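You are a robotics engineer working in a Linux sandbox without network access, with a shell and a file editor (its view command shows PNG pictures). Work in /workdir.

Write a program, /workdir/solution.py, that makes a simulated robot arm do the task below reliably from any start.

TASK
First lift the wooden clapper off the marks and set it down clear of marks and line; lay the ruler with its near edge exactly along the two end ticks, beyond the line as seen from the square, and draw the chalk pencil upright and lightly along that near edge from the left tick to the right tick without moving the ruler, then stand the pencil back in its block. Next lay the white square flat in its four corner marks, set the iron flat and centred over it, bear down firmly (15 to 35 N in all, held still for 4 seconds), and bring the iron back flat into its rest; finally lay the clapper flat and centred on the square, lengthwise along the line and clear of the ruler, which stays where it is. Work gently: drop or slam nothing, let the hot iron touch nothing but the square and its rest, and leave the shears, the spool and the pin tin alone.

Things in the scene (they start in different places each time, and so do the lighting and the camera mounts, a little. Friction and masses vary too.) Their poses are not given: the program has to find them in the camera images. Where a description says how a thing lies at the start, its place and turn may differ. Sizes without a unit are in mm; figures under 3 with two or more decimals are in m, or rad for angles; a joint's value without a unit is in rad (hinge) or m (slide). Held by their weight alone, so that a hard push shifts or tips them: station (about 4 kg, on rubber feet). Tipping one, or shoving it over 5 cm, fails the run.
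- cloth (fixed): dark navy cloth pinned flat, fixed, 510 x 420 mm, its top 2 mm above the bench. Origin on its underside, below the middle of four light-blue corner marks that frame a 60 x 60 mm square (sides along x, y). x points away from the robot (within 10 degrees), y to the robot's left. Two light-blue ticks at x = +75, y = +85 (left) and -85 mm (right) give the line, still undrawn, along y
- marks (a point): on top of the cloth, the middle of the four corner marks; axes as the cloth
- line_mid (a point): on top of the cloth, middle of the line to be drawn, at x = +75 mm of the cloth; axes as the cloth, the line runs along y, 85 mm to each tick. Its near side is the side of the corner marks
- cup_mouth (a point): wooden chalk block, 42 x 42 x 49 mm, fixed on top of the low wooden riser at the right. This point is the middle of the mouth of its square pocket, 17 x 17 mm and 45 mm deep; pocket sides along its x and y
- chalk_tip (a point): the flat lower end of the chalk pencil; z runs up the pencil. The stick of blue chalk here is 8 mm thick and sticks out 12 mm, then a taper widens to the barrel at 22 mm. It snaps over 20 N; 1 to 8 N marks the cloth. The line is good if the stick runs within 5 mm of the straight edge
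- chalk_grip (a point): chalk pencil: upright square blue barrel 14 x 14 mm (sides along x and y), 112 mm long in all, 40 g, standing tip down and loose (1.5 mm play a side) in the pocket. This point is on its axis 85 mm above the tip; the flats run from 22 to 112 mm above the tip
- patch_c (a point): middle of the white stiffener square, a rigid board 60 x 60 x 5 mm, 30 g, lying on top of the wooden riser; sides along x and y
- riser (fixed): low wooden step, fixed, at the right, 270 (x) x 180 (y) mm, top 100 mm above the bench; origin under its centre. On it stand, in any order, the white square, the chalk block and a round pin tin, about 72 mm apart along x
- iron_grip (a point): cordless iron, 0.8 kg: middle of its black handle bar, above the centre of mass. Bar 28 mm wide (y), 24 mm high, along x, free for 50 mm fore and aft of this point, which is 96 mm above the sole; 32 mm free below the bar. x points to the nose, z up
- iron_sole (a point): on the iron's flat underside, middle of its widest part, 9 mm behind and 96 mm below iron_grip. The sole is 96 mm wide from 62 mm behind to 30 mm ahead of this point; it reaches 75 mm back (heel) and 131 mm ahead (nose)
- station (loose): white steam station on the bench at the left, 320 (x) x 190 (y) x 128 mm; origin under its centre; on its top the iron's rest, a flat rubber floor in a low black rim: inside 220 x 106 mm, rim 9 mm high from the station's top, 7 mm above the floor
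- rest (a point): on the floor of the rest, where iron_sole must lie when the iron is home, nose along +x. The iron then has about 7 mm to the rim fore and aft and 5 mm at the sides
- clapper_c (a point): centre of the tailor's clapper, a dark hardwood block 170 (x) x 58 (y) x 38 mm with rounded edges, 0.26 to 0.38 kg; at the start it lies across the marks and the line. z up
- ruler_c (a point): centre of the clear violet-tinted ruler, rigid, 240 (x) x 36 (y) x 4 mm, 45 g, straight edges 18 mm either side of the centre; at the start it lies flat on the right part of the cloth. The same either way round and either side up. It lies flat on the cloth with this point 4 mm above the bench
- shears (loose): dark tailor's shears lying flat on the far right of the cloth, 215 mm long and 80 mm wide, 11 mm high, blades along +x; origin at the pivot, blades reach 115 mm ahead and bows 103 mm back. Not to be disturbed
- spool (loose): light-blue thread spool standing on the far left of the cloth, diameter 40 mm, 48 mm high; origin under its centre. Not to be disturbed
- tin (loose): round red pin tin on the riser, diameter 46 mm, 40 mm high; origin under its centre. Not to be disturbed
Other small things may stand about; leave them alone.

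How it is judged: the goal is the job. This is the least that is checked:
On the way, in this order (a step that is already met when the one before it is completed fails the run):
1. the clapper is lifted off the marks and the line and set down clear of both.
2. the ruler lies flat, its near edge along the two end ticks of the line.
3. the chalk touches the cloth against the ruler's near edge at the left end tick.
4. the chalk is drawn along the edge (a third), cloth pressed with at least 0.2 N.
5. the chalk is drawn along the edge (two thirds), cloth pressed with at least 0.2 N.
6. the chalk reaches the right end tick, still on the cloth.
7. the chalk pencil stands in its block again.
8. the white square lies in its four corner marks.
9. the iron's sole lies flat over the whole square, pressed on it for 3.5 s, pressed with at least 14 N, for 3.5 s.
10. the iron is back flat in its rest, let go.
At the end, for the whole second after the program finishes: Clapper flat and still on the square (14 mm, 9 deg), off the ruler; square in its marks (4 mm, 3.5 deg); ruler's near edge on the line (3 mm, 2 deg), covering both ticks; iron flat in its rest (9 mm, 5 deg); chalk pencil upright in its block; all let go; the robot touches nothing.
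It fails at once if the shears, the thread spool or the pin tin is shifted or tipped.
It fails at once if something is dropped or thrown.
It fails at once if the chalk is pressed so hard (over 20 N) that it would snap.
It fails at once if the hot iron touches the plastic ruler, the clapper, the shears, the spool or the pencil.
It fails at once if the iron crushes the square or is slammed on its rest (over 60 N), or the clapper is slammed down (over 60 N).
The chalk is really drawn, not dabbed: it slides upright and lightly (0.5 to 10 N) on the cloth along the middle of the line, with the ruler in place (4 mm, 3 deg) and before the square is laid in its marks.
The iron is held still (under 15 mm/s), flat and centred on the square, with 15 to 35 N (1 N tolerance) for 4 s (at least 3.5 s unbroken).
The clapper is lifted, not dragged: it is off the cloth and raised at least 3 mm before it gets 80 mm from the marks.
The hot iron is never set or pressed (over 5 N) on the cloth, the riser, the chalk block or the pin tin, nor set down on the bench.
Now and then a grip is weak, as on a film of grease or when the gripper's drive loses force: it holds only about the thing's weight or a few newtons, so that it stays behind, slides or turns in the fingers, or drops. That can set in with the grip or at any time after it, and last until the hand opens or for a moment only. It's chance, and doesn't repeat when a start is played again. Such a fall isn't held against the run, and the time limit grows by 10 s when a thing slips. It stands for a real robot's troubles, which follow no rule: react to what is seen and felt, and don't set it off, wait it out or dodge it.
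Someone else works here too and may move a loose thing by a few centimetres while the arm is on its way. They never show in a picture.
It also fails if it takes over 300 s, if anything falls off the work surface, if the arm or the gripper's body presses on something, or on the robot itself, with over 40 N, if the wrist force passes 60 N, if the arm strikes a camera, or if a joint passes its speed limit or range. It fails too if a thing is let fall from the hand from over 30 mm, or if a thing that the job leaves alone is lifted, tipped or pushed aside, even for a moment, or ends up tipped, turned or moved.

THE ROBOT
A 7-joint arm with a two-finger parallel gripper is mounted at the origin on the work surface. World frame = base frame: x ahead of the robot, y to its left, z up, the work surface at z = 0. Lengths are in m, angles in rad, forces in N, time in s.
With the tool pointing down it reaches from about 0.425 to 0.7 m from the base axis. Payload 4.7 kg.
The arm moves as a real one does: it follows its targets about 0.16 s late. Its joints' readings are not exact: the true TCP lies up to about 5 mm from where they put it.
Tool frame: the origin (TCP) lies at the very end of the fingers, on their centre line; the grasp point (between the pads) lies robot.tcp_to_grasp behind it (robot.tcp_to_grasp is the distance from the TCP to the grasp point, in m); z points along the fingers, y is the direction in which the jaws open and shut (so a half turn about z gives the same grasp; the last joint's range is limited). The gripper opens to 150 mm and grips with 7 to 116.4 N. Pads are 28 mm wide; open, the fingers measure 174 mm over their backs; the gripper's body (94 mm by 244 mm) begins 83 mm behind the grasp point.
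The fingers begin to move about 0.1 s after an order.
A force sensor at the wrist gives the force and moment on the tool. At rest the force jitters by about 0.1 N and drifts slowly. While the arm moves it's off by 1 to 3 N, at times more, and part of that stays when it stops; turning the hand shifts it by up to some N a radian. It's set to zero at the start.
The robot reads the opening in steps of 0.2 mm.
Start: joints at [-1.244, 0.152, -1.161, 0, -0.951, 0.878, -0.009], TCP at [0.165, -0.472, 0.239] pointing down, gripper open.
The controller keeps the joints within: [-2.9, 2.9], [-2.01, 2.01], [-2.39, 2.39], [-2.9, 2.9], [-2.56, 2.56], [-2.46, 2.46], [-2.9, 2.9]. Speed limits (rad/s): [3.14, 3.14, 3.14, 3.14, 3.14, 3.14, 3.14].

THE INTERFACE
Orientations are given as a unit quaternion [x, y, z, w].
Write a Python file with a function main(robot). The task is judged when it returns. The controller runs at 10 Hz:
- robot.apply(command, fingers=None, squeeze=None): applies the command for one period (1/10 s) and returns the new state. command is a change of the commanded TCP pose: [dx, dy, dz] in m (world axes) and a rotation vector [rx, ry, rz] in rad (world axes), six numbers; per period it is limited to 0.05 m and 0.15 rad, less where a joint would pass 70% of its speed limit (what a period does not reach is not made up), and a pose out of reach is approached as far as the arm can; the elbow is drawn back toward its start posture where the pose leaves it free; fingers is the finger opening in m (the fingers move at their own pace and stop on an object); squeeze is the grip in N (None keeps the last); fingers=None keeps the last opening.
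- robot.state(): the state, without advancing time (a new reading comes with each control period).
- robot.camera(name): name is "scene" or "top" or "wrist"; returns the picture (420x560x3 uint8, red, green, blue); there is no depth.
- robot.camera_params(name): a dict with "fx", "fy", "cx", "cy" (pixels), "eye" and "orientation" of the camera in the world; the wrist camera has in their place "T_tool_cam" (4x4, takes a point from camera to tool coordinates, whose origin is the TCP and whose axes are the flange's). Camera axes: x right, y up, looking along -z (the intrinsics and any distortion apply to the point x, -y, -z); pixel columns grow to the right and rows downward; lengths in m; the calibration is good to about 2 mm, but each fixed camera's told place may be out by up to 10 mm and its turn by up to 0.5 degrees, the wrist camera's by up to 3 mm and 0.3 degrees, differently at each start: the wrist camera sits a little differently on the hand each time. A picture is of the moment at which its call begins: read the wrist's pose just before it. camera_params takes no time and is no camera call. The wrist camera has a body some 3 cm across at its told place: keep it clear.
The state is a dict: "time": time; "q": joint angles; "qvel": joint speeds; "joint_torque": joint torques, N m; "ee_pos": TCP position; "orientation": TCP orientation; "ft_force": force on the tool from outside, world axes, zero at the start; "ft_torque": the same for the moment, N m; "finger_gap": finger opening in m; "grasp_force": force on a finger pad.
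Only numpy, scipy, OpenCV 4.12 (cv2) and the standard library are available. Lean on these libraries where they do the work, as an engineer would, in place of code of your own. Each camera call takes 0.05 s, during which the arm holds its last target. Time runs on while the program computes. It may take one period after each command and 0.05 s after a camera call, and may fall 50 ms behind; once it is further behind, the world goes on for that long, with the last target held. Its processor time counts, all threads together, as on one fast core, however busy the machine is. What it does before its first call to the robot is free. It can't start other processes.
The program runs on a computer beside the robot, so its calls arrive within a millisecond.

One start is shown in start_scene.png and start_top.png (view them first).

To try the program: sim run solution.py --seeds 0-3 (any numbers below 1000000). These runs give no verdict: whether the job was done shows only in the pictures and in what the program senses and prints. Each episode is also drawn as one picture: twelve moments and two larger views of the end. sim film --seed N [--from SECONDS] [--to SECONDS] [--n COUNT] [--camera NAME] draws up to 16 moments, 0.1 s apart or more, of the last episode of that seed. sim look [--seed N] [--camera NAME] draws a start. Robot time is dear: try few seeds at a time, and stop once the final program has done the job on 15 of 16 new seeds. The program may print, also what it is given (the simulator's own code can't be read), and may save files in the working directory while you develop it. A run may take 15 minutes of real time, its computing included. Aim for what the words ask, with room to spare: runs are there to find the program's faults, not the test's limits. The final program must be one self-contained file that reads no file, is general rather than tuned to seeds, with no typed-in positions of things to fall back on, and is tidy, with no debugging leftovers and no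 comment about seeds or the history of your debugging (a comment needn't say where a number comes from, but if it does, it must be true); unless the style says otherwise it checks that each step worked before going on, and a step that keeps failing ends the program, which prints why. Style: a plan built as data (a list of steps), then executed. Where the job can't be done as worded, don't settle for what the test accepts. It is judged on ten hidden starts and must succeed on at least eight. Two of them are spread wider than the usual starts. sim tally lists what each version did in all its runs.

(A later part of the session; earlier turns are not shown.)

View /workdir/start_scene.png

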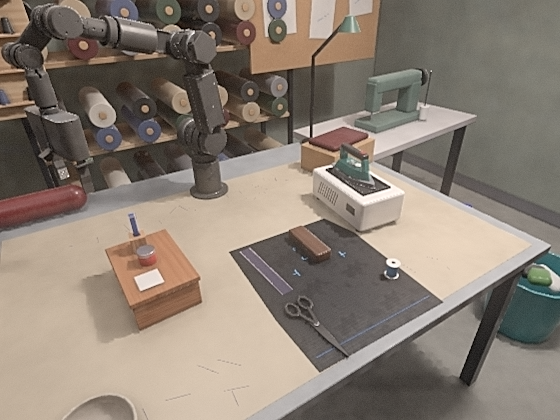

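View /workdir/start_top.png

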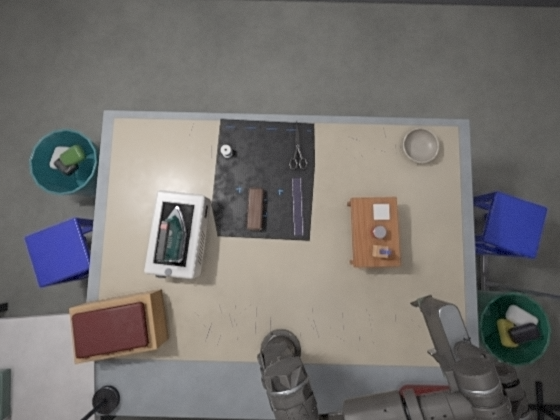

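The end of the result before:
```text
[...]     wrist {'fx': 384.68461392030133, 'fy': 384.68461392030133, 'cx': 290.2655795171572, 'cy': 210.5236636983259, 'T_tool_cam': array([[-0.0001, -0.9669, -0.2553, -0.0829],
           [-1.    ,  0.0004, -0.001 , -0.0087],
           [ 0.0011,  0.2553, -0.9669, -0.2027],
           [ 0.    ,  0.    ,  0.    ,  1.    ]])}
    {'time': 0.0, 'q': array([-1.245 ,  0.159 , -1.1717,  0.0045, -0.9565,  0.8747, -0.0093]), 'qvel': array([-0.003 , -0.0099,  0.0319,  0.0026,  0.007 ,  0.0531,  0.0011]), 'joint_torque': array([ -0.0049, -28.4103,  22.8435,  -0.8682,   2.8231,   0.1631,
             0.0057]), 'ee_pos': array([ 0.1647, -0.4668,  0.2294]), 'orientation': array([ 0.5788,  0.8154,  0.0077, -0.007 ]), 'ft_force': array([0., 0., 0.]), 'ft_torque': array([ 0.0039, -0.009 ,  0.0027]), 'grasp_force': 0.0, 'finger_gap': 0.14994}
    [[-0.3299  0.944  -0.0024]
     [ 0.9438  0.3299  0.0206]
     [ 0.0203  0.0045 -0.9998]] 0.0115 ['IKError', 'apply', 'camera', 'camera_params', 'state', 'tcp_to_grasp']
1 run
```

```bash
cd /workdir; cat > exlib.py <<'E'
import numpy as np, cv2, pickle
from scipy.spatial.transform import Rotation as R
np.set_printoptions(precision=4,suppress=True,linewidth=200)
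def down(yaw):
    c,s=np.cos(yaw),np.sin(yaw)
    return R.from_matrix(np.array([[-c,-s,0],[-s,c,0],[0,0,-1]]))
class A:
    def __init__(s,r):
        s.r=r; s.log=[]; s.shots=[]
        for i in range(8): s.st=r.apply(np.zeros(6)); s.log.append((None,s.st))
        s.p=s.st['ee_pos'].copy(); s.R=R.from_quat(s.st['orientation'])
    def step(s,p,Rn,**k):
        s.st=s.r.apply(np.r_[p-s.p,(Rn*s.R.inv()).as_rotvec()],**k); s.p=np.array(p,float); s.R=Rn; s.log.append((s.p.copy(),s.st))
    def wait(s,n,**k):
        for i in range(n): s.step(s.p,s.R,**k)
    def move(s,p,Rn,v=.2,w=.8,n=6):
        p=np.array(p,float);p0=s.p.copy();R0=s.R;rv=(Rn*R0.inv()).as_rotvec()
        N=int(max(np.linalg.norm(p-p0)/v,np.linalg.norm(rv)/w)*15)+3
        for i in range(1,N+1):
            u=i/N;u=u*u*(3-2*u); s.step(p0+u*(p-p0),R.from_rotvec(rv*u)*R0)
        s.wait(n)
        print('t%.1f'%s.st['time'],p,'err',(s.st['ee_pos']-p)*1e3,np.degrees((R.from_quat(s.st['orientation'])*Rn.inv()).as_rotvec()),'q',s.st['q'].round(2),'F',s.st['ft_force'].round(1))
    def shot(s,n='wrist'):
        st=s.r.state(); s.shots.append(dict(name=n,st=st,par=s.r.camera_params(n),img=s.r.camera(n)))
    def save(s):
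        k=int(abs(s.r.camera_params('top')['fx'])*1e3)%100000
        return k
E
cat exlib.py > ex2.py; cat >> ex2.py <<'E'
def main(robot):
    a=A(robot)
    for l in a.log: print(l[1]['ee_pos'],l[1]['ft_force'])
    a.shot('top');a.shot('scene')
    a.move([.3,-.4,.36],down(-.9))
    a.move([.48,-.38,.30],down(0));a.shot();a.shot('scene')
    a.move([.40,-.38,.27],down(0));a.shot()
    a.move([.6,-.25,.36],down(-.45));a.shot('scene')
    a.wait(15,fingers=.04);a.shot('scene');a.shot()
    a.move([.6,-.25,.36],down(1.12));a.shot('scene')
    a.wait(15,fingers=.0);a.shot('scene');a.shot()
    a.wait(15,fingers=.15)
    a.move([.48,-.15,.25],down(0));a.shot()
    a.move([.48,0,.25],down(0));a.shot()
    a.move([.48,0,.12],down(0));a.shot()
    a.move([.40,0,.12],down(0));a.shot()
    a.move([.34,0,.12],down(0));a.shot()
    a.move([.48,0,.36],down(0));a.shot()
    a.move([.42,.45,.36],down(0));a.shot()
    a.move([.35,.45,.32],down(0));a.shot();a.shot('top');a.shot('scene')
    a.move([.5,.35,.34],down(1.57));a.shot()
    a.move([.7,.1,.3],down(0));a.shot()
    a.move([.78,.1,.3],down(0));a.shot()
    pickle.dump((a.shots,a.log),open('d/ex2.pkl','wb'))
E
sim run ex2.py --seeds 2; python3 -c "
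import pickle,cv2,numpy as np
S,L=pickle.load(open('d/ex2.pkl','rb'))
def mont(I,n,f):
    I=[i[...,::-1] for i in I]
    while len(I)%n: I.append(I[0]*0)
    cv2.imwrite(f,np.vstack([np.hstack(I[i:i+n]) for i in range(0,len(I),n)]))
mont([s['img'] for s in S if s['name']=='wrist'],4,'m.png')
mont([s['img'] for s in S if s['name']!='wrist'],3,'m2.png')
"
```

View /workdir/m.png

View /workdir/m2.png

```text
seed 2: ran (48.11 s, 0.11 s of it while the program computed)
  peaks (forces smoothed over 0.04 s; joint_speed as a share of its limit): {'wrist_N': 5.58, 'joint_speed': 0.4}
  printed:
    [ 0.1649 -0.4674  0.2304] [ 0.4035 -0.5218  2.9648]
    [ 0.165  -0.4677  0.2308] [ 0.1494 -0.4967  4.6897]
    [ 0.1648 -0.4671  0.2297] [ 0.1163 -0.0858  0.9787]
    [ 0.165  -0.4677  0.2304] [ 0.3021 -0.8187  3.1986]
    [ 0.165  -0.4677  0.2306] [ 0.288  -0.76    4.0668]
    [ 0.1648 -0.4673  0.2299] [ 0.091  -0.1249  1.5538]
    [ 0.165  -0.4676  0.2304] [ 0.579  -0.3833  3.5905]
    [ 0.165  -0.4677  0.2305] [ 0.1905 -0.7039  4.0382]
    t3.2 [ 0.3  -0.4   0.36] err [ 0.3921 -3.893   8.0835] [-0.928  -0.3807  0.1078] q [-0.94  0.22 -0.78 -0.   -0.95  1.17 -0.04] F [ 0.4 -0.1  3.1]
    t5.7 [ 0.48 -0.38  0.3 ] err [-0.3529 -5.0528  8.4697] [-0.3143 -1.0038 -0.079 ] q [-0.69  0.51 -0.6   0.01 -0.78  1.24 -0.68] F [0.  0.9 3.2]
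    t7.3 [ 0.4  -0.38  0.27] err [-0.5525 -4.9059  8.0188] [-0.2249 -1.0124 -0.1175] q [-0.78  0.3  -0.92  0.01 -0.88  1.03 -0.78] F [0.  0.8 3.2]
    t10.2 [ 0.6  -0.25  0.36] err [ 0.8939 -4.1712  5.7051] [-0.5786 -0.6279  0.0207] q [-0.4   0.75 -0.18 -0.01 -0.48  1.71  0.04] F [0.4 0.3 2.5]
    t15.6 [ 0.6  -0.25  0.36] err [-0.1563 -4.4399  8.1241] [ 0.7532 -0.6698  0.0013] q [-0.42  0.76 -0.19  0.02 -0.41  1.78 -1.53] F [-1.4  1.2  3.1]
    t21.8 [ 0.48 -0.15  0.25] err [-2.1972 -3.5636  7.0349] [-0.1975 -0.8441 -0.0769] q [-0.32  0.12 -1.17  0.   -0.85  0.98 -0.32] F [0.  0.7 3.2]
    t23.8 [0.48 0.   0.25] err [-1.662  -3.8233  7.1004] [-0.2508 -0.8511  0.0492] q [-0.01  0.07 -1.21 -0.   -0.93  0.91 -0.02] F [0.1 0.7 3.4]
    t25.6 [0.48 0.   0.12] err [ 0.6577 -4.595   8.2127] [-0.263  -1.0885 -0.0478] q [-0.02  0.09 -1.49 -0.   -0.88  0.66 -0.01] F [-0.2  0.9  3.2]
    t27.1 [0.4  0.   0.12] err [-0.1772 -4.4636  7.9782] [-0.2639 -0.9683 -0.0373] q [-0.02 -0.13 -1.69 -0.   -0.97  0.6  -0.02] F [0.1 0.8 3.2]
    t28.4 [0.34 0.   0.12] err [-0.0957 -4.4905  7.9978] [-0.2676 -0.9842 -0.0323] q [-0.02 -0.3  -1.82 -0.   -1.03  0.57 -0.02] F [0.1 1.  3.2]
    t31.4 [0.48 0.   0.36] err [-0.3628 -4.1061  7.9508] [-0.2272 -0.952  -0.0035] q [-0.01  0.16 -0.85 -0.   -0.98  1.14 -0.02] F [0.  0.9 2.8]
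    t35.8 [0.42 0.45 0.36] err [ 0.7478 -3.4092  9.3416] [-0.0782 -1.1413 -0.0352] q [ 0.82  0.59 -0.37 -0.02 -0.68  1.49  0.81] F [0.1 0.8 3.5]
    t37.3 [0.35 0.45 0.32] err [ 0.9607 -5.6542  7.6593] [-0.3374 -0.9948 -0.1618] q [ 0.91  0.37 -0.73 -0.02 -0.81  1.22  0.9 ] F [0.1 0.8 3.2]
    t41.2 [0.5  0.35 0.34] err [ 0.1777 -4.5208  8.4198] [ 1.0067 -0.3045 -0.0461] q [ 0.59  0.53 -0.49  0.01 -0.73  1.38 -0.97] F [-1.8  0.9  3.1]
    t45.1 [0.7 0.1 0.3] err [ 0.3074 -2.8694  5.7204] [-0.26   -0.8484  0.0357] q [ 0.13  0.92 -0.12 -0.01 -0.3   1.8   0.13] F [0.  1.1 2.9]
    t46.6 [0.78 0.1  0.3 ] err [-43.3558 -10.4114 -17.2895] [-0.0454 -2.8795 -0.0667] q [ 0.12  1.06 -0.   -0.01 -0.    2.03  0.12] F [-0.   0.9  3.1]
seed 2 drawn, picture: /workdir/pics/film_2_2.png
1 run
```

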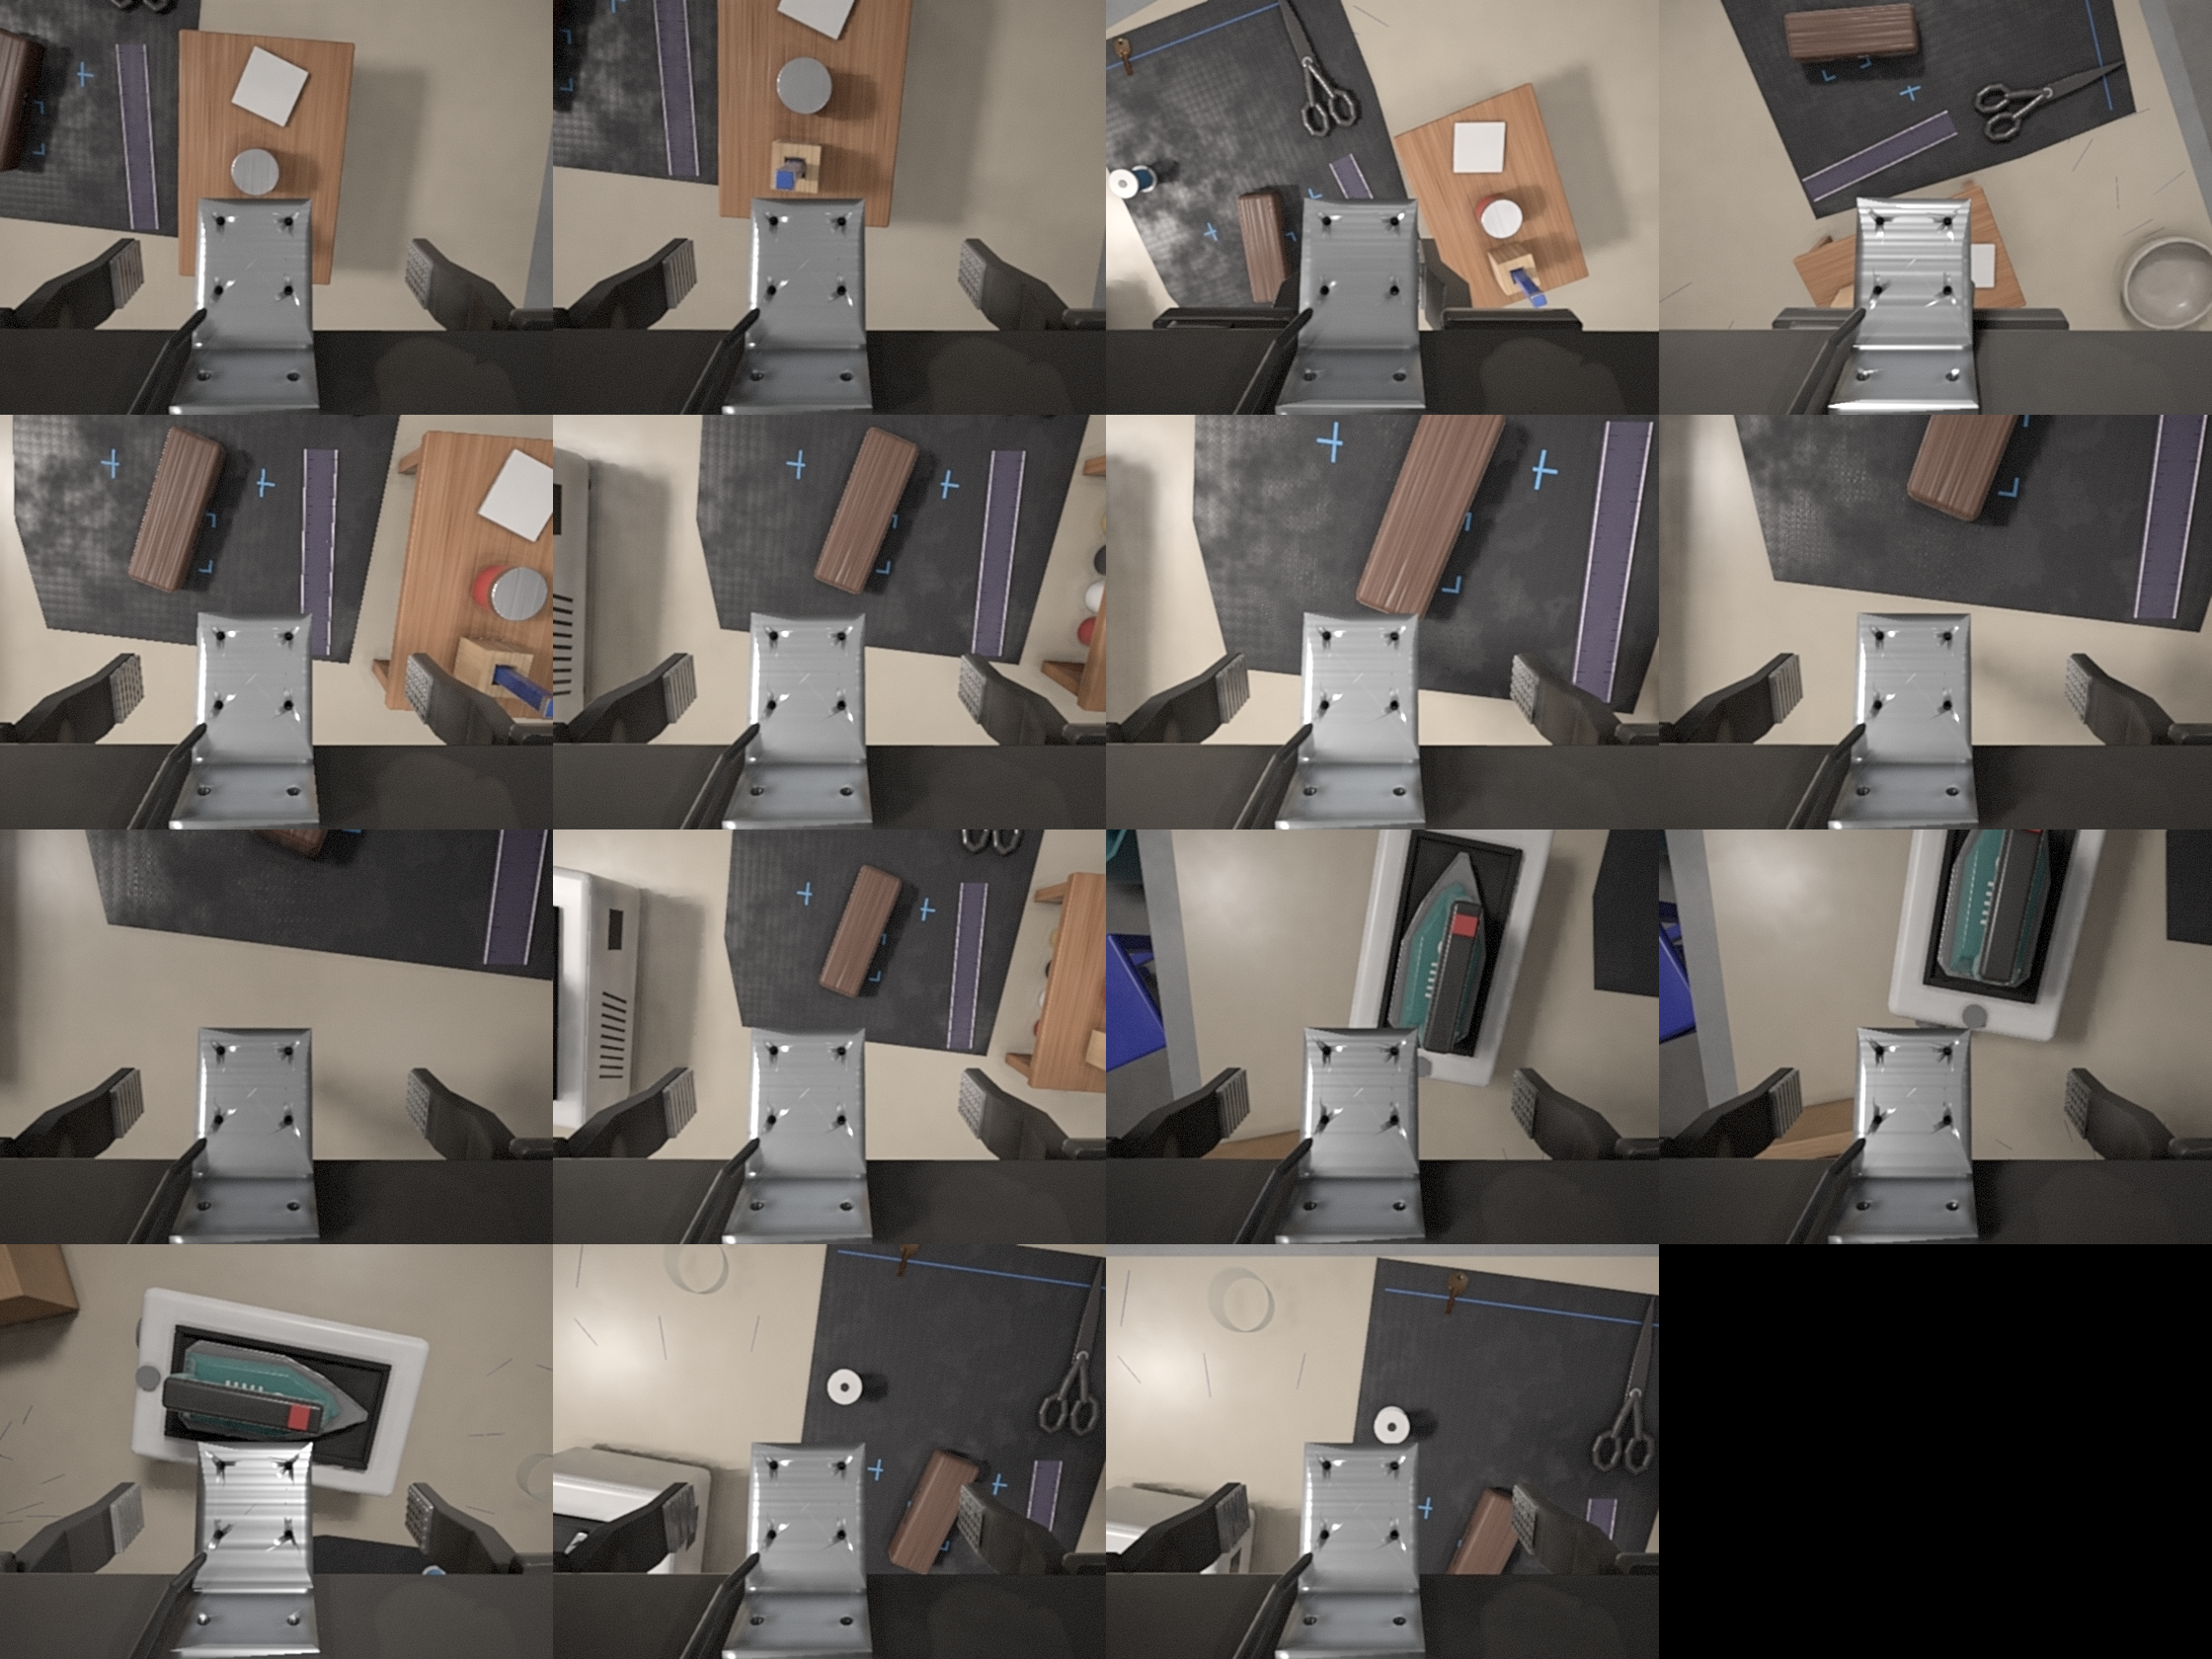

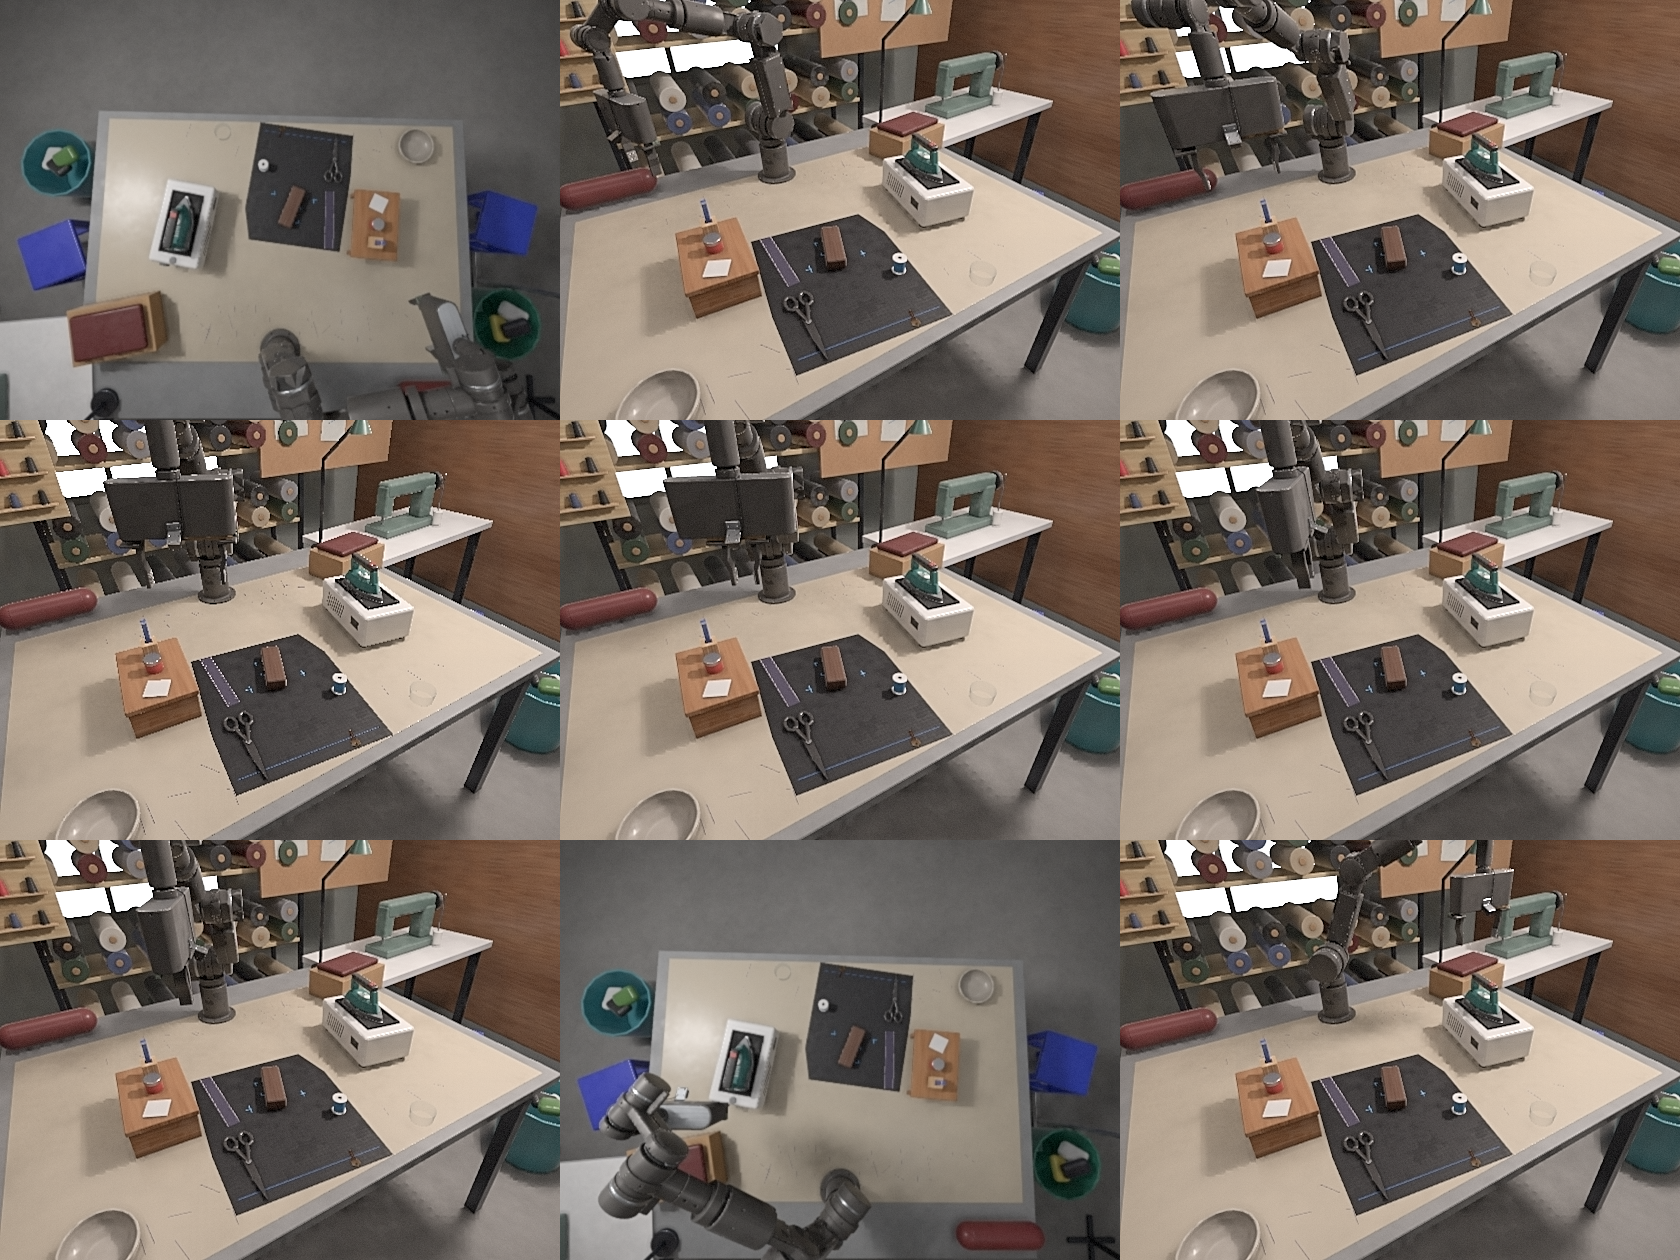

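```bash
cd /workdir; python3 -c "
import pickle,cv2,numpy as np
np.set_printoptions(precision=2,suppress=True,linewidth=200)
S,L=pickle.load(open('d/ex2.pkl','rb'))
off=np.array([0.165,-0.472,0.239])-L[7][1]['ee_pos']
for p,s in L[8:70]+L[205:290]:
    print('%.1f'%s['time'],(p+off)*1e3,(s['ee_pos']-p-off)*1e3,s['ft_force'],s['ft_torque'])
print([ (round(s['time'],1),round(s['finger_gap']*1e3,1),round(s['grasp_force'],1)) for p,s in L[98:118]+L[150:190]])
a=[s for s in S if s['name']=='scene']
cv2.imwrite('m.png',np.hstack([cv2.resize(s['img'][0:200,60:280,::-1],None,fx=4,fy=4,interpolation=cv2.INTER_CUBIC) for s in (a[3],a[4])]))
"
```

View /workdir/m.png

```text
1.0 [ 166.35 -471.33  240.29] [-1.39  3.71 -9.91] [ 0.2  -0.44  3.63] [-0.06 -0.03 -0.01]
1.1 [ 170.17 -469.41  243.96] [ -5.18   2.04 -13.5 ] [ 0.25 -1.18  3.14] [-0.11 -0.02 -0.  ]
1.2 [ 176.13 -466.42  249.68] [-10.31  -0.37 -16.29] [-0.43 -0.59  1.69] [-0.03 -0.03 -0.01]
1.3 [ 183.91 -462.52  257.14] [-12.55  -3.9  -15.61] [ 0.16 -1.39  2.69] [-0.06 -0.02 -0.  ]
1.4 [ 193.17 -457.88  266.02] [-13.78  -6.73 -15.45] [ 0.47 -1.15  2.06] [-0.03 -0.    0.01]
1.5 [ 203.59 -452.66  276.01] [-15.13  -8.49 -15.92] [ 0.4  -1.05  2.39] [-0.04 -0.   -0.01]
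1.6 [ 214.83 -447.03  286.79] [-16.46  -8.85 -16.8 ] [ 0.23 -0.01  2.46] [-0.03  0.01  0.  ]
1.7 [ 226.56 -441.14  298.05] [-17.41  -9.15 -16.77] [ 0.33 -0.82  2.32] [-0.01 -0.01  0.  ]
1.8 [ 238.46 -435.18  309.46] [-18.02  -9.19 -15.44] [ 0.05 -0.39  2.8 ] [-0.01 -0.03 -0.01]
1.9 [ 250.2  -429.3   320.72] [-18.83  -7.69 -14.67] [-0.05 -0.68  4.06] [-0.01 -0.01  0.  ]
2.0 [ 261.44 -423.66  331.5 ] [-19.25  -5.83 -14.24] [-0.7   0.72  2.72] [ 0.04  0.   -0.  ]
2.1 [ 271.85 -418.44  341.49] [-18.49  -5.08 -13.29] [ 0.69 -0.09  2.74] [ 0.   -0.03  0.01]
2.2 [ 281.11 -413.8   350.37] [-17.52  -3.57 -12.02] [0.29 0.42 2.75] [-0.01 -0.04  0.01]
2.3 [ 288.89 -409.9   357.83] [-16.09  -1.52 -10.33] [0.75 0.28 3.1 ] [ 0.04 -0.01  0.  ]
2.4 [ 294.86 -406.92  363.55] [-12.85  -0.42  -7.89] [-0.43  0.5   3.69] [ 0.03 -0.    0.  ]
2.5 [ 298.68 -405.    367.21] [-7.64  0.26 -5.83] [ 0.47 -0.28  3.26] [-0.01 -0.04 -0.01]
2.6 [ 300.02 -404.33  368.51] [-1.46  2.52 -3.42] [1.97 0.67 3.42] [ 0.08 -0.15  0.02]
2.7 [ 300.02 -404.33  368.51] [-0.2   1.9  -1.39] [-0.24 -0.75  3.44] [-0.05  0.03 -0.02]
2.8 [ 300.02 -404.33  368.51] [ 0.14  1.39 -0.8 ] [0.46 0.05 3.05] [ 0.02 -0.01  0.  ]
2.9 [ 300.02 -404.33  368.51] [ 0.33  1.11 -0.65] [ 0.29 -0.02  2.94] [ 0.01 -0.02 -0.01]
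3.0 [ 300.02 -404.33  368.51] [ 0.2   0.75 -0.59] [ 0.41 -0.17  3.09] [-0. -0. -0.]
3.1 [ 300.02 -404.33  368.51] [ 0.28  0.56 -0.5 ] [0.44 0.01 2.9 ] [ 0.01 -0.01  0.  ]
3.2 [ 300.02 -404.33  368.51] [ 0.37  0.43 -0.42] [ 0.44 -0.08  3.08] [ 0.   -0.02  0.01]
3.3 [ 301.47 -404.17  368.03] [-0.98  0.13  0.12] [ 0.52 -0.15  2.99] [ 0.01 -0.01 -0.01]
3.4 [ 305.59 -403.71  366.65] [-4.84 -0.71  1.55] [0.23 0.08 3.56] [0.02 0.01 0.01]
3.5 [ 312.07 -402.99  364.49] [-10.29  -2.32   2.24] [0.09 0.04 3.36] [ 0.01  0.   -0.01]
3.6 [ 320.6  -402.04  361.65] [-16.3   -4.48   2.99] [-0.02 -0.04  3.44] [ 0.01  0.02 -0.  ]
3.7 [ 330.86 -400.9   358.23] [-20.36  -5.69   4.11] [-1.07 -1.32  3.46] [-0.08  0.13 -0.01]
3.8 [ 342.54 -399.6   354.33] [-20.03  -3.86   4.91] [-0.67 -0.16  3.7 ] [-0.09  0.11 -0.01]
3.9 [ 355.32 -398.18  350.07] [-21.26  -3.61   5.58] [-0.15  0.58  3.6 ] [-0.    0.02  0.01]
4.0 [ 368.88 -396.67  345.55] [-22.73  -4.19   6.03] [0.56 1.01 3.09] [0.01 0.01 0.01]
4.1 [ 382.92 -395.11  340.87] [-23.39  -4.61   6.32] [ 0.34 -0.23  3.14] [-0.01 -0.    0.01]
4.2 [ 397.12 -393.54  336.14] [-23.9   -4.56   6.4 ] [-0.07  0.53  3.39] [ 0.    0.01 -0.  ]
4.3 [ 411.16 -391.98  331.46] [-23.9   -4.59   6.33] [0.67 0.66 3.  ] [-0.02  0.01  0.01]
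4.4 [ 424.73 -390.47  326.94] [-23.4   -4.55   6.08] [-0.46  0.4   2.81] [-0.02  0.    0.01]
4.5 [ 437.51 -389.05  322.68] [-22.42  -4.45   5.66] [-0.66  1.35  4.05] [-0.01 -0.01  0.01]
4.6 [ 449.19 -387.75  318.78] [-20.94  -4.28   5.07] [0.48 0.56 3.38] [-0.03 -0.    0.01]
4.7 [ 459.45 -386.61  315.36] [-18.97  -4.05   4.3 ] [0.31 0.26 3.72] [-0.03  0.    0.02]
4.8 [ 467.98 -385.66  312.52] [-16.47  -3.7    3.37] [0.62 1.06 2.75] [-0.04 -0.02  0.01]
4.9 [ 474.46 -384.94  310.36] [-13.33  -3.12   2.26] [0.25 0.52 2.88] [-0.04 -0.01  0.  ]
5.0 [ 478.58 -384.49  308.99] [-9.35 -1.98  1.06] [-0.03  0.5   1.71] [-0.05 -0.02  0.02]
5.1 [ 480.02 -384.33  308.51] [-4.39 -0.13  0.1 ] [0.8  0.28 2.32] [-0.05 -0.02  0.01]
5.2 [ 480.02 -384.33  308.51] [ 0.07  2.17 -0.46] [0.32 0.78 2.49] [-0.04 -0.01  0.01]
5.3 [ 480.02 -384.33  308.51] [ 1.05  2.17 -0.45] [-0.51  0.44  2.75] [-0.11  0.05  0.  ]
5.4 [ 480.02 -384.33  308.51] [ 0.13  0.6  -0.35] [-0.26  1.04  3.1 ] [-0.04  0.01  0.01]
5.5 [ 480.02 -384.33  308.51] [-0.42 -0.32 -0.23] [-0.33  0.81  3.07] [-0.05  0.02  0.01]
5.6 [ 480.02 -384.33  308.51] [-0.5  -0.66 -0.15] [-0.14  0.93  3.06] [-0.05  0.03  0.01]
5.7 [ 480.02 -384.33  308.51] [-0.38 -0.73 -0.04] [0.02 0.88 3.24] [-0.05  0.01  0.  ]
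5.9 [ 477.28 -384.33  307.48] [ 2.48 -0.81  1.08] [-0.07  0.91  3.16] [-0.04  0.02  0.  ]
6.0 [ 469.93 -384.33  304.72] [ 9.5  -0.48  2.85] [0.04 1.02 3.55] [-0.01  0.02  0.01]
6.1 [ 459.28 -384.33  300.73] [17.71 -0.01  3.8 ] [0.73 0.58 2.78] [-0.07 -0.05  0.01]
6.2 [ 446.66 -384.33  296.  ] [22.44  0.89  5.88] [1.06 1.54 3.18] [ 0.   -0.03  0.02]
6.3 [ 433.38 -384.33  291.02] [24.02  0.13  7.  ] [0.89 0.57 3.03] [-0.04  0.    0.  ]
6.4 [ 420.76 -384.33  286.28] [23.65  0.25  7.35] [-0.13  0.42  2.87] [-0.05  0.    0.  ]
6.5 [ 410.12 -384.33  282.29] [20.73  0.84  6.84] [-0.27  0.76  3.14] [-0.01  0.07  0.  ]
6.6 [ 402.77 -384.33  279.53] [16.66  0.54  5.52] [-0.59  0.32  2.68] [-0.03  0.06  0.  ]
6.7 [ 400.02 -384.33  278.51] [ 9.86 -0.14  3.34] [0.02 1.32 2.42] [-0.01  0.06  0.  ]
6.8 [ 400.02 -384.33  278.51] [ 2.89 -1.43  1.17] [0.42 1.47 2.74] [-0.01  0.06 -0.  ]
6.9 [ 400.02 -384.33  278.51] [-1.74 -3.68  0.14] [-1.46 -0.49  3.24] [-0.16  0.16 -0.01]
7.0 [ 400.02 -384.33  278.51] [-1.14 -2.07 -0.23] [-0.7  -0.2   2.86] [-0.15  0.12  0.  ]
7.1 [ 400.02 -384.33  278.51] [-0.72 -1.15 -0.39] [0.3  1.21 3.2 ] [ 0.02 -0.02  0.02]
7.2 [ 400.02 -384.33  278.51] [-0.79 -0.97 -0.43] [-0.21  0.43  3.18] [-0.06  0.04  0.  ]
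21.1 [ 480.02 -154.33  258.51] [ 1.32 -2.41  2.77] [-0.52  0.71  3.06] [-0.02  0.04 -0.  ]
21.2 [ 480.02 -154.33  258.51] [ 0.18 -1.21  1.05] [-0.32  1.11  2.9 ] [-0.03  0.04 -0.01]
21.4 [ 480.02 -154.33  258.51] [-0.11 -0.55  0.24] [0.13 0.91 3.04] [-0.04  0.01  0.01]
21.4 [ 480.02 -154.33  258.51] [-0.51 -0.07 -0.19] [-0.02  0.71  3.16] [-0.04  0.01  0.  ]
21.6 [ 480.02 -154.33  258.51] [-1.08  0.3  -0.61] [0.16 0.82 3.25] [-0.05  0.02  0.01]
21.6 [ 480.02 -154.33  258.51] [-1.68  0.58 -1.1 ] [-0.13  0.72  3.18] [-0.04  0.03  0.  ]
21.8 [ 480.02 -154.33  258.51] [-2.22  0.76 -1.47] [0.   0.68 3.23] [-0.04  0.02  0.  ]
21.9 [ 480.02 -152.14  258.51] [-1.59 -1.6  -1.22] [0.2  0.27 3.32] [-0.06  0.01  0.01]
22.0 [ 480.02 -146.02  258.51] [-1.18 -6.95 -0.94] [0.35 0.34 3.25] [-0.06  0.01  0.01]
22.1 [ 480.02 -136.61  258.51] [ -1.25 -14.38  -1.45] [0.08 0.4  3.13] [-0.06  0.02  0.01]
22.2 [ 480.02 -124.59  258.51] [  0.01 -20.1   -1.4 ] [-0.38 -1.14  2.59] [-0.23  0.05 -0.02]
22.3 [ 480.02 -110.59  258.51] [  2.29 -22.18   1.35] [0.72 1.09 4.18] [ 0.02 -0.05  0.01]
22.4 [480.02 -95.29 258.51] [  1.66 -23.49   1.02] [-0.04  0.23  3.75] [-0.06  0.03  0.  ]
22.5 [480.02 -79.33 258.51] [  1.14 -24.08   0.51] [-0.07  0.48  2.67] [-0.05  0.03  0.  ]
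22.6 [480.02 -63.36 258.51] [  0.94 -24.04   0.34] [ 0.2  -0.25  3.  ] [-0.06  0.02  0.01]
22.7 [480.02 -48.06 258.51] [  0.94 -23.37   0.39] [-0.03  0.81  3.58] [-0.05  0.03  0.01]
22.8 [480.02 -34.06 258.51] [  0.88 -22.     0.43] [-0.5   0.58  3.23] [-0.03  0.02  0.01]
22.9 [480.02 -22.04 258.51] [  0.83 -19.37   0.43] [-0.26  0.41  3.19] [-0.03  0.01 -0.  ]
23.0 [480.02 -12.63 258.51] [  0.58 -15.18   0.17] [-0.71  0.49  3.2 ] [-0.03  0.03  0.01]
23.1 [480.02  -6.51 258.51] [ 0.34 -8.71 -0.11] [-0.15  0.69  3.12] [-0.02  0.01  0.  ]
23.2 [480.02  -4.33 258.51] [ 0.08 -2.26 -0.25] [0.07 1.97 3.25] [0.08 0.03 0.02]
23.3 [480.02  -4.33 258.51] [-0.24 -0.14 -0.51] [-0.1   1.04  3.11] [-0.02  0.03  0.01]
23.4 [480.02  -4.33 258.51] [-0.54  0.63 -0.7 ] [0.04 0.79 3.15] [-0.08  0.02  0.01]
23.5 [480.02  -4.33 258.51] [-0.84  0.53 -0.87] [-0.15  0.92  3.44] [-0.03  0.01  0.01]
23.6 [480.02  -4.33 258.51] [-1.15  0.52 -1.09] [-0.09  0.8   3.22] [-0.05  0.02  0.01]
23.7 [480.02  -4.33 258.51] [-1.41  0.51 -1.26] [0.05 0.75 3.33] [-0.04  0.02 -0.  ]
23.8 [480.02  -4.33 258.51] [-1.68  0.5  -1.41] [0.1  0.69 3.42] [-0.05  0.    0.01]
23.9 [480.02  -4.33 255.95] [-1.87  0.52  0.94] [-0.24  0.79  3.38] [-0.04  0.03  0.01]
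24.1 [480.02  -4.33 248.88] [-0.54  0.51  7.93] [-0.39  0.63  3.09] [-0.04  0.07 -0.  ]
24.1 [480.02  -4.33 238.19] [ 2.65  0.44 17.26] [0.64 0.99 5.97] [-0.05 -0.04  0.  ]
24.2 [480.02  -4.33 224.8 ] [ 1.43  0.44 20.23] [-0.1   0.56  3.13] [-0.05  0.05 -0.  ]
24.4 [480.02  -4.33 209.61] [-0.18  0.41 21.87] [-0.79  0.67  3.52] [-0.03  0.03 -0.  ]
24.4 [480.02  -4.33 193.51] [-0.67  0.19 23.  ] [-0.25  0.72  3.46] [-0.04  0.02  0.  ]
24.6 [480.02  -4.33 177.41] [-0.68  0.1  23.63] [0.32 0.43 3.5 ] [-0.05  0.02  0.  ]
24.6 [480.02  -4.33 162.21] [-0.68  0.06 23.63] [0.67 0.36 2.74] [-0.05  0.01  0.01]
24.8 [480.02  -4.33 148.82] [-0.64  0.05 22.78] [-0.17  0.84  2.39] [-0.05  0.02 -0.  ]
24.9 [480.02  -4.33 138.14] [-0.33  0.05 19.86] [0.22 1.23 2.77] [-0.05  0.02  0.01]
24.9 [480.02  -4.33 131.06] [-0.4   0.05 14.49] [0.35 1.72 2.18] [-0.04  0.02  0.01]
25.1 [480.02  -4.33 128.51] [-0.48  0.05  7.8 ] [-0.23  1.09  1.92] [-0.05  0.02  0.  ]
25.1 [480.02  -4.33 128.51] [-0.45  0.06  2.61] [0.11 1.16 2.2 ] [-0.04  0.02  0.  ]
25.2 [480.02  -4.33 128.51] [-0.2   0.05  0.71] [0.05 0.78 2.71] [-0.04  0.02  0.  ]
25.4 [480.02  -4.33 128.51] [0.   0.05 0.13] [-0.21  0.78  2.89] [-0.05  0.02  0.01]
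25.4 [480.02  -4.33 128.51] [ 0.23 -0.14 -0.08] [-0.14  0.76  2.93] [-0.05  0.02  0.01]
25.6 [480.02  -4.33 128.51] [ 0.45 -0.26 -0.19] [-0.25  0.77  3.19] [-0.05  0.02  0.01]
25.6 [480.02  -4.33 128.51] [ 0.64 -0.27 -0.29] [-0.15  0.93  3.22] [-0.04  0.03  0.  ]
25.8 [476.58  -4.33 128.51] [ 4.38 -0.29 -0.41] [0.04 0.83 3.81] [-0.05 -0.   -0.01]
25.9 [467.52  -4.33 128.51] [11.06 -0.27 -2.8 ] [0.99 0.45 1.96] [-0.05 -0.06  0.01]
26.0 [454.71  -4.33 128.51] [17.18 -0.16 -2.86] [1.18 0.67 3.15] [-0.04 -0.07  0.  ]
26.1 [440.02  -4.33 128.51] [21.01  0.   -1.81] [0.29 0.47 3.75] [-0.05 -0.02  0.01]
26.2 [425.33  -4.33 128.51] [22.64 -0.04 -1.16] [0.22 0.79 2.71] [-0.08 -0.    0.  ]
26.3 [412.52  -4.33 128.51] [20.82 -0.05 -0.84] [-0.18  0.74  3.01] [-0.06 -0.   -0.01]
26.4 [403.46  -4.33 128.51] [15.22 -0.03 -0.78] [-0.75  1.17  3.01] [-0.04  0.09  0.01]
26.5 [400.02  -4.33 128.51] [ 8.42 -0.03 -0.59] [-1.16  1.15  3.27] [-0.04  0.12 -0.  ]
26.6 [400.02  -4.33 128.51] [ 2.67 -0.06 -0.51] [-0.82  0.9   3.06] [-0.05  0.09  0.01]
26.7 [400.02  -4.33 128.51] [ 0.7 -0.1 -0.5] [-0.25  0.83  2.92] [-0.05  0.04  0.01]
26.8 [400.02  -4.33 128.51] [ 0.1  -0.12 -0.54] [-0.07  0.75  3.19] [-0.04  0.03  0.  ]
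26.9 [400.02  -4.33 128.51] [-0.1  -0.13 -0.56] [0.   0.7  3.18] [-0.05  0.02 -0.01]
27.0 [400.02  -4.33 128.51] [-0.17 -0.14 -0.55] [-0.05  0.7   3.08] [-0.03  0.03  0.  ]
27.1 [400.02  -4.33 128.51] [-0.2  -0.14 -0.53] [0.1  0.81 3.23] [-0.04  0.02  0.01]
27.2 [396.7   -4.33 128.51] [ 3.06 -0.15 -0.46] [0.81 0.65 3.18] [-0.05 -0.04  0.01]
27.4 [388.13  -4.33 128.51] [ 9.32 -0.11 -0.57] [0.75 0.89 2.76] [-0.06 -0.06  0.01]
27.4 [376.41  -4.33 128.51] [14.84 -0.01 -0.5 ] [0.4  1.18 2.62] [-0.01 -0.06  0.02]
27.6 [363.64  -4.33 128.51] [17.85 -0.13 -0.33] [0.25 0.67 3.01] [-0.05 -0.03 -0.  ]
27.6 [351.92  -4.33 128.51] [17.88 -0.16 -0.13] [-0.49  0.41  2.91] [-0.04  0.03  0.01]
27.8 [343.35  -4.33 128.51] [14.78 -0.16  0.  ] [-0.49  1.39  3.17] [-0.05  0.07 -0.01]
27.9 [340.02  -4.33 128.51] [ 8.49 -0.16  0.04] [-1.4   0.56  3.06] [-0.05  0.12  0.  ]
27.9 [340.02  -4.33 128.51] [ 2.92 -0.15 -0.08] [-0.69  1.14  3.11] [-0.04  0.09  0.  ]
28.1 [340.02  -4.33 128.51] [ 0.88 -0.16 -0.25] [-0.26  0.68  2.88] [-0.05  0.05  0.01]
28.1 [340.02  -4.33 128.51] [ 0.22 -0.16 -0.4 ] [0.07 0.85 3.01] [-0.04  0.03  0.01]
28.2 [340.02  -4.33 128.51] [-0.03 -0.16 -0.48] [0.26 0.74 3.03] [-0.05  0.03  0.01]
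28.4 [340.02  -4.33 128.51] [-0.1  -0.16 -0.51] [0.18 0.83 3.18] [-0.05  0.01  0.01]
28.4 [340.02  -4.33 128.51] [-0.12 -0.17 -0.51] [0.08 1.03 3.15] [-0.05  0.03 -0.  ]
28.6 [340.79  -4.33 129.83] [-0.89 -0.16 -1.83] [0.19 0.89 3.17] [-0.05  0.02  0.  ]
28.7 [343.01  -4.33 133.63] [-3.12 -0.17 -5.64] [0.14 0.74 3.19] [-0.04  0.02 -0.  ]
28.8 [346.55  -4.33 139.69] [ -7.24  -0.13 -10.65] [-0.98  0.93  2.13] [-0.02  0.16 -0.  ]
28.9 [351.25  -4.33 147.76] [ -8.32  -0.23 -12.97] [-0.57  1.09  2.6 ] [-0.05  0.02  0.01]
29.0 [356.99  -4.33 157.6 ] [ -8.95  -0.33 -14.99] [0.38 0.77 3.01] [-0.05  0.    0.01]
29.1 [363.63  -4.33 168.98] [-10.18  -0.44 -17.18] [0.22 0.34 2.67] [-0.05  0.03  0.  ]
29.2 [371.03  -4.33 181.67] [-11.34  -0.57 -19.37] [-0.57  0.42  3.24] [-0.05  0.04  0.  ]
29.3 [379.05  -4.33 195.41] [-12.39  -0.71 -21.27] [-0.1   0.48  2.36] [-0.04  0.04  0.01]
29.4 [387.56  -4.33 209.99] [-13.22  -0.86 -22.78] [0.16 0.65 3.02] [-0.04  0.03  0.01]
29.5 [396.4   -4.33 225.16] [-13.89  -1.03 -23.92] [0.79 1.07 3.28] [-0.05  0.03  0.01]
29.6 [405.46  -4.33 240.68] [-14.58  -1.2  -24.74] [0.19 0.25 2.84] [-0.05  0.02  0.01]
29.7 [414.58  -4.33 256.33] [-15.32  -1.36 -25.24] [-0.33  1.25  3.25] [-0.06  0.01  0.  ]
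29.8 [423.64  -4.33 271.85] [-16.17  -1.53 -25.43] [-0.3   0.51  2.86] [-0.05  0.01  0.01]
[(10.2, 149.9, 0.0), (10.3, 149.9, 0.0), (10.4, 136.3, 0.0), (10.5, 115.5, 0.0), (10.6, 93.4, 0.0), (10.7, 71.6, 0.0), (10.8, 49.6, 0.0), (10.9, 41.2, 0.0), (11.0, 40.2, 0.0), (11.1, 40.0, 0.0), (11.2, 40.0, 0.0), (11.3, 40.0, 0.0), (11.4, 40.0, 0.0), (11.5, 40.0, 0.0), (11.6, 40.0, 0.0), (11.7, 40.0, 0.0), (11.9, 40.0, 0.0), (12.0, 40.0, 0.0), (12.1, 40.0, 0.0), (12.2, 40.0, 0.0), (15.5, 40.0, 0.0), (15.6, 40.0, 0.0), (15.8, 40.0, 0.0), (15.8, 26.3, 0.0), (15.9, 6.3, 0.0), (16.1, 0.8, 0.0), (16.1, 0.4, 0.0), (16.2, 0.4, 0.0), (16.4, 0.4, 0.0), (16.4, 0.4, 0.0), (16.6, 0.4, 0.0), (16.6, 0.4, 0.0), (16.8, 0.4, 0.0), (16.9, 0.4, 0.0), (16.9, 0.4, 0.0), (17.1, 0.4, 0.0), (17.1, 0.4, 0.0), (17.4, 0.4, 0.0), (17.4, 14.1, 0.0), (17.6, 35.1, 0.0), (17.6, 56.9, 0.0), (17.8, 78.9, 0.0), (17.9, 101.0, 0.0), (17.9, 122.8, 0.0), (18.1, 143.6, 0.0), (18.1, 149.1, 0.0), (18.2, 149.9, 0.0), (18.4, 149.9, 0.0), (18.4, 149.9, 0.0), (18.6, 149.9, 0.0), (18.6, 149.9, 0.0), (18.8, 149.9, 0.0), (18.9, 149.9, 0.0), (18.9, 149.9, 0.0), (19.1, 149.9, 0.0), (19.1, 149.9, 0.0), (19.2, 149.9, 0.0), (19.4, 149.9, 0.0), (19.4, 149.9, 0.0), (19.6, 149.9, 0.0)]
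```

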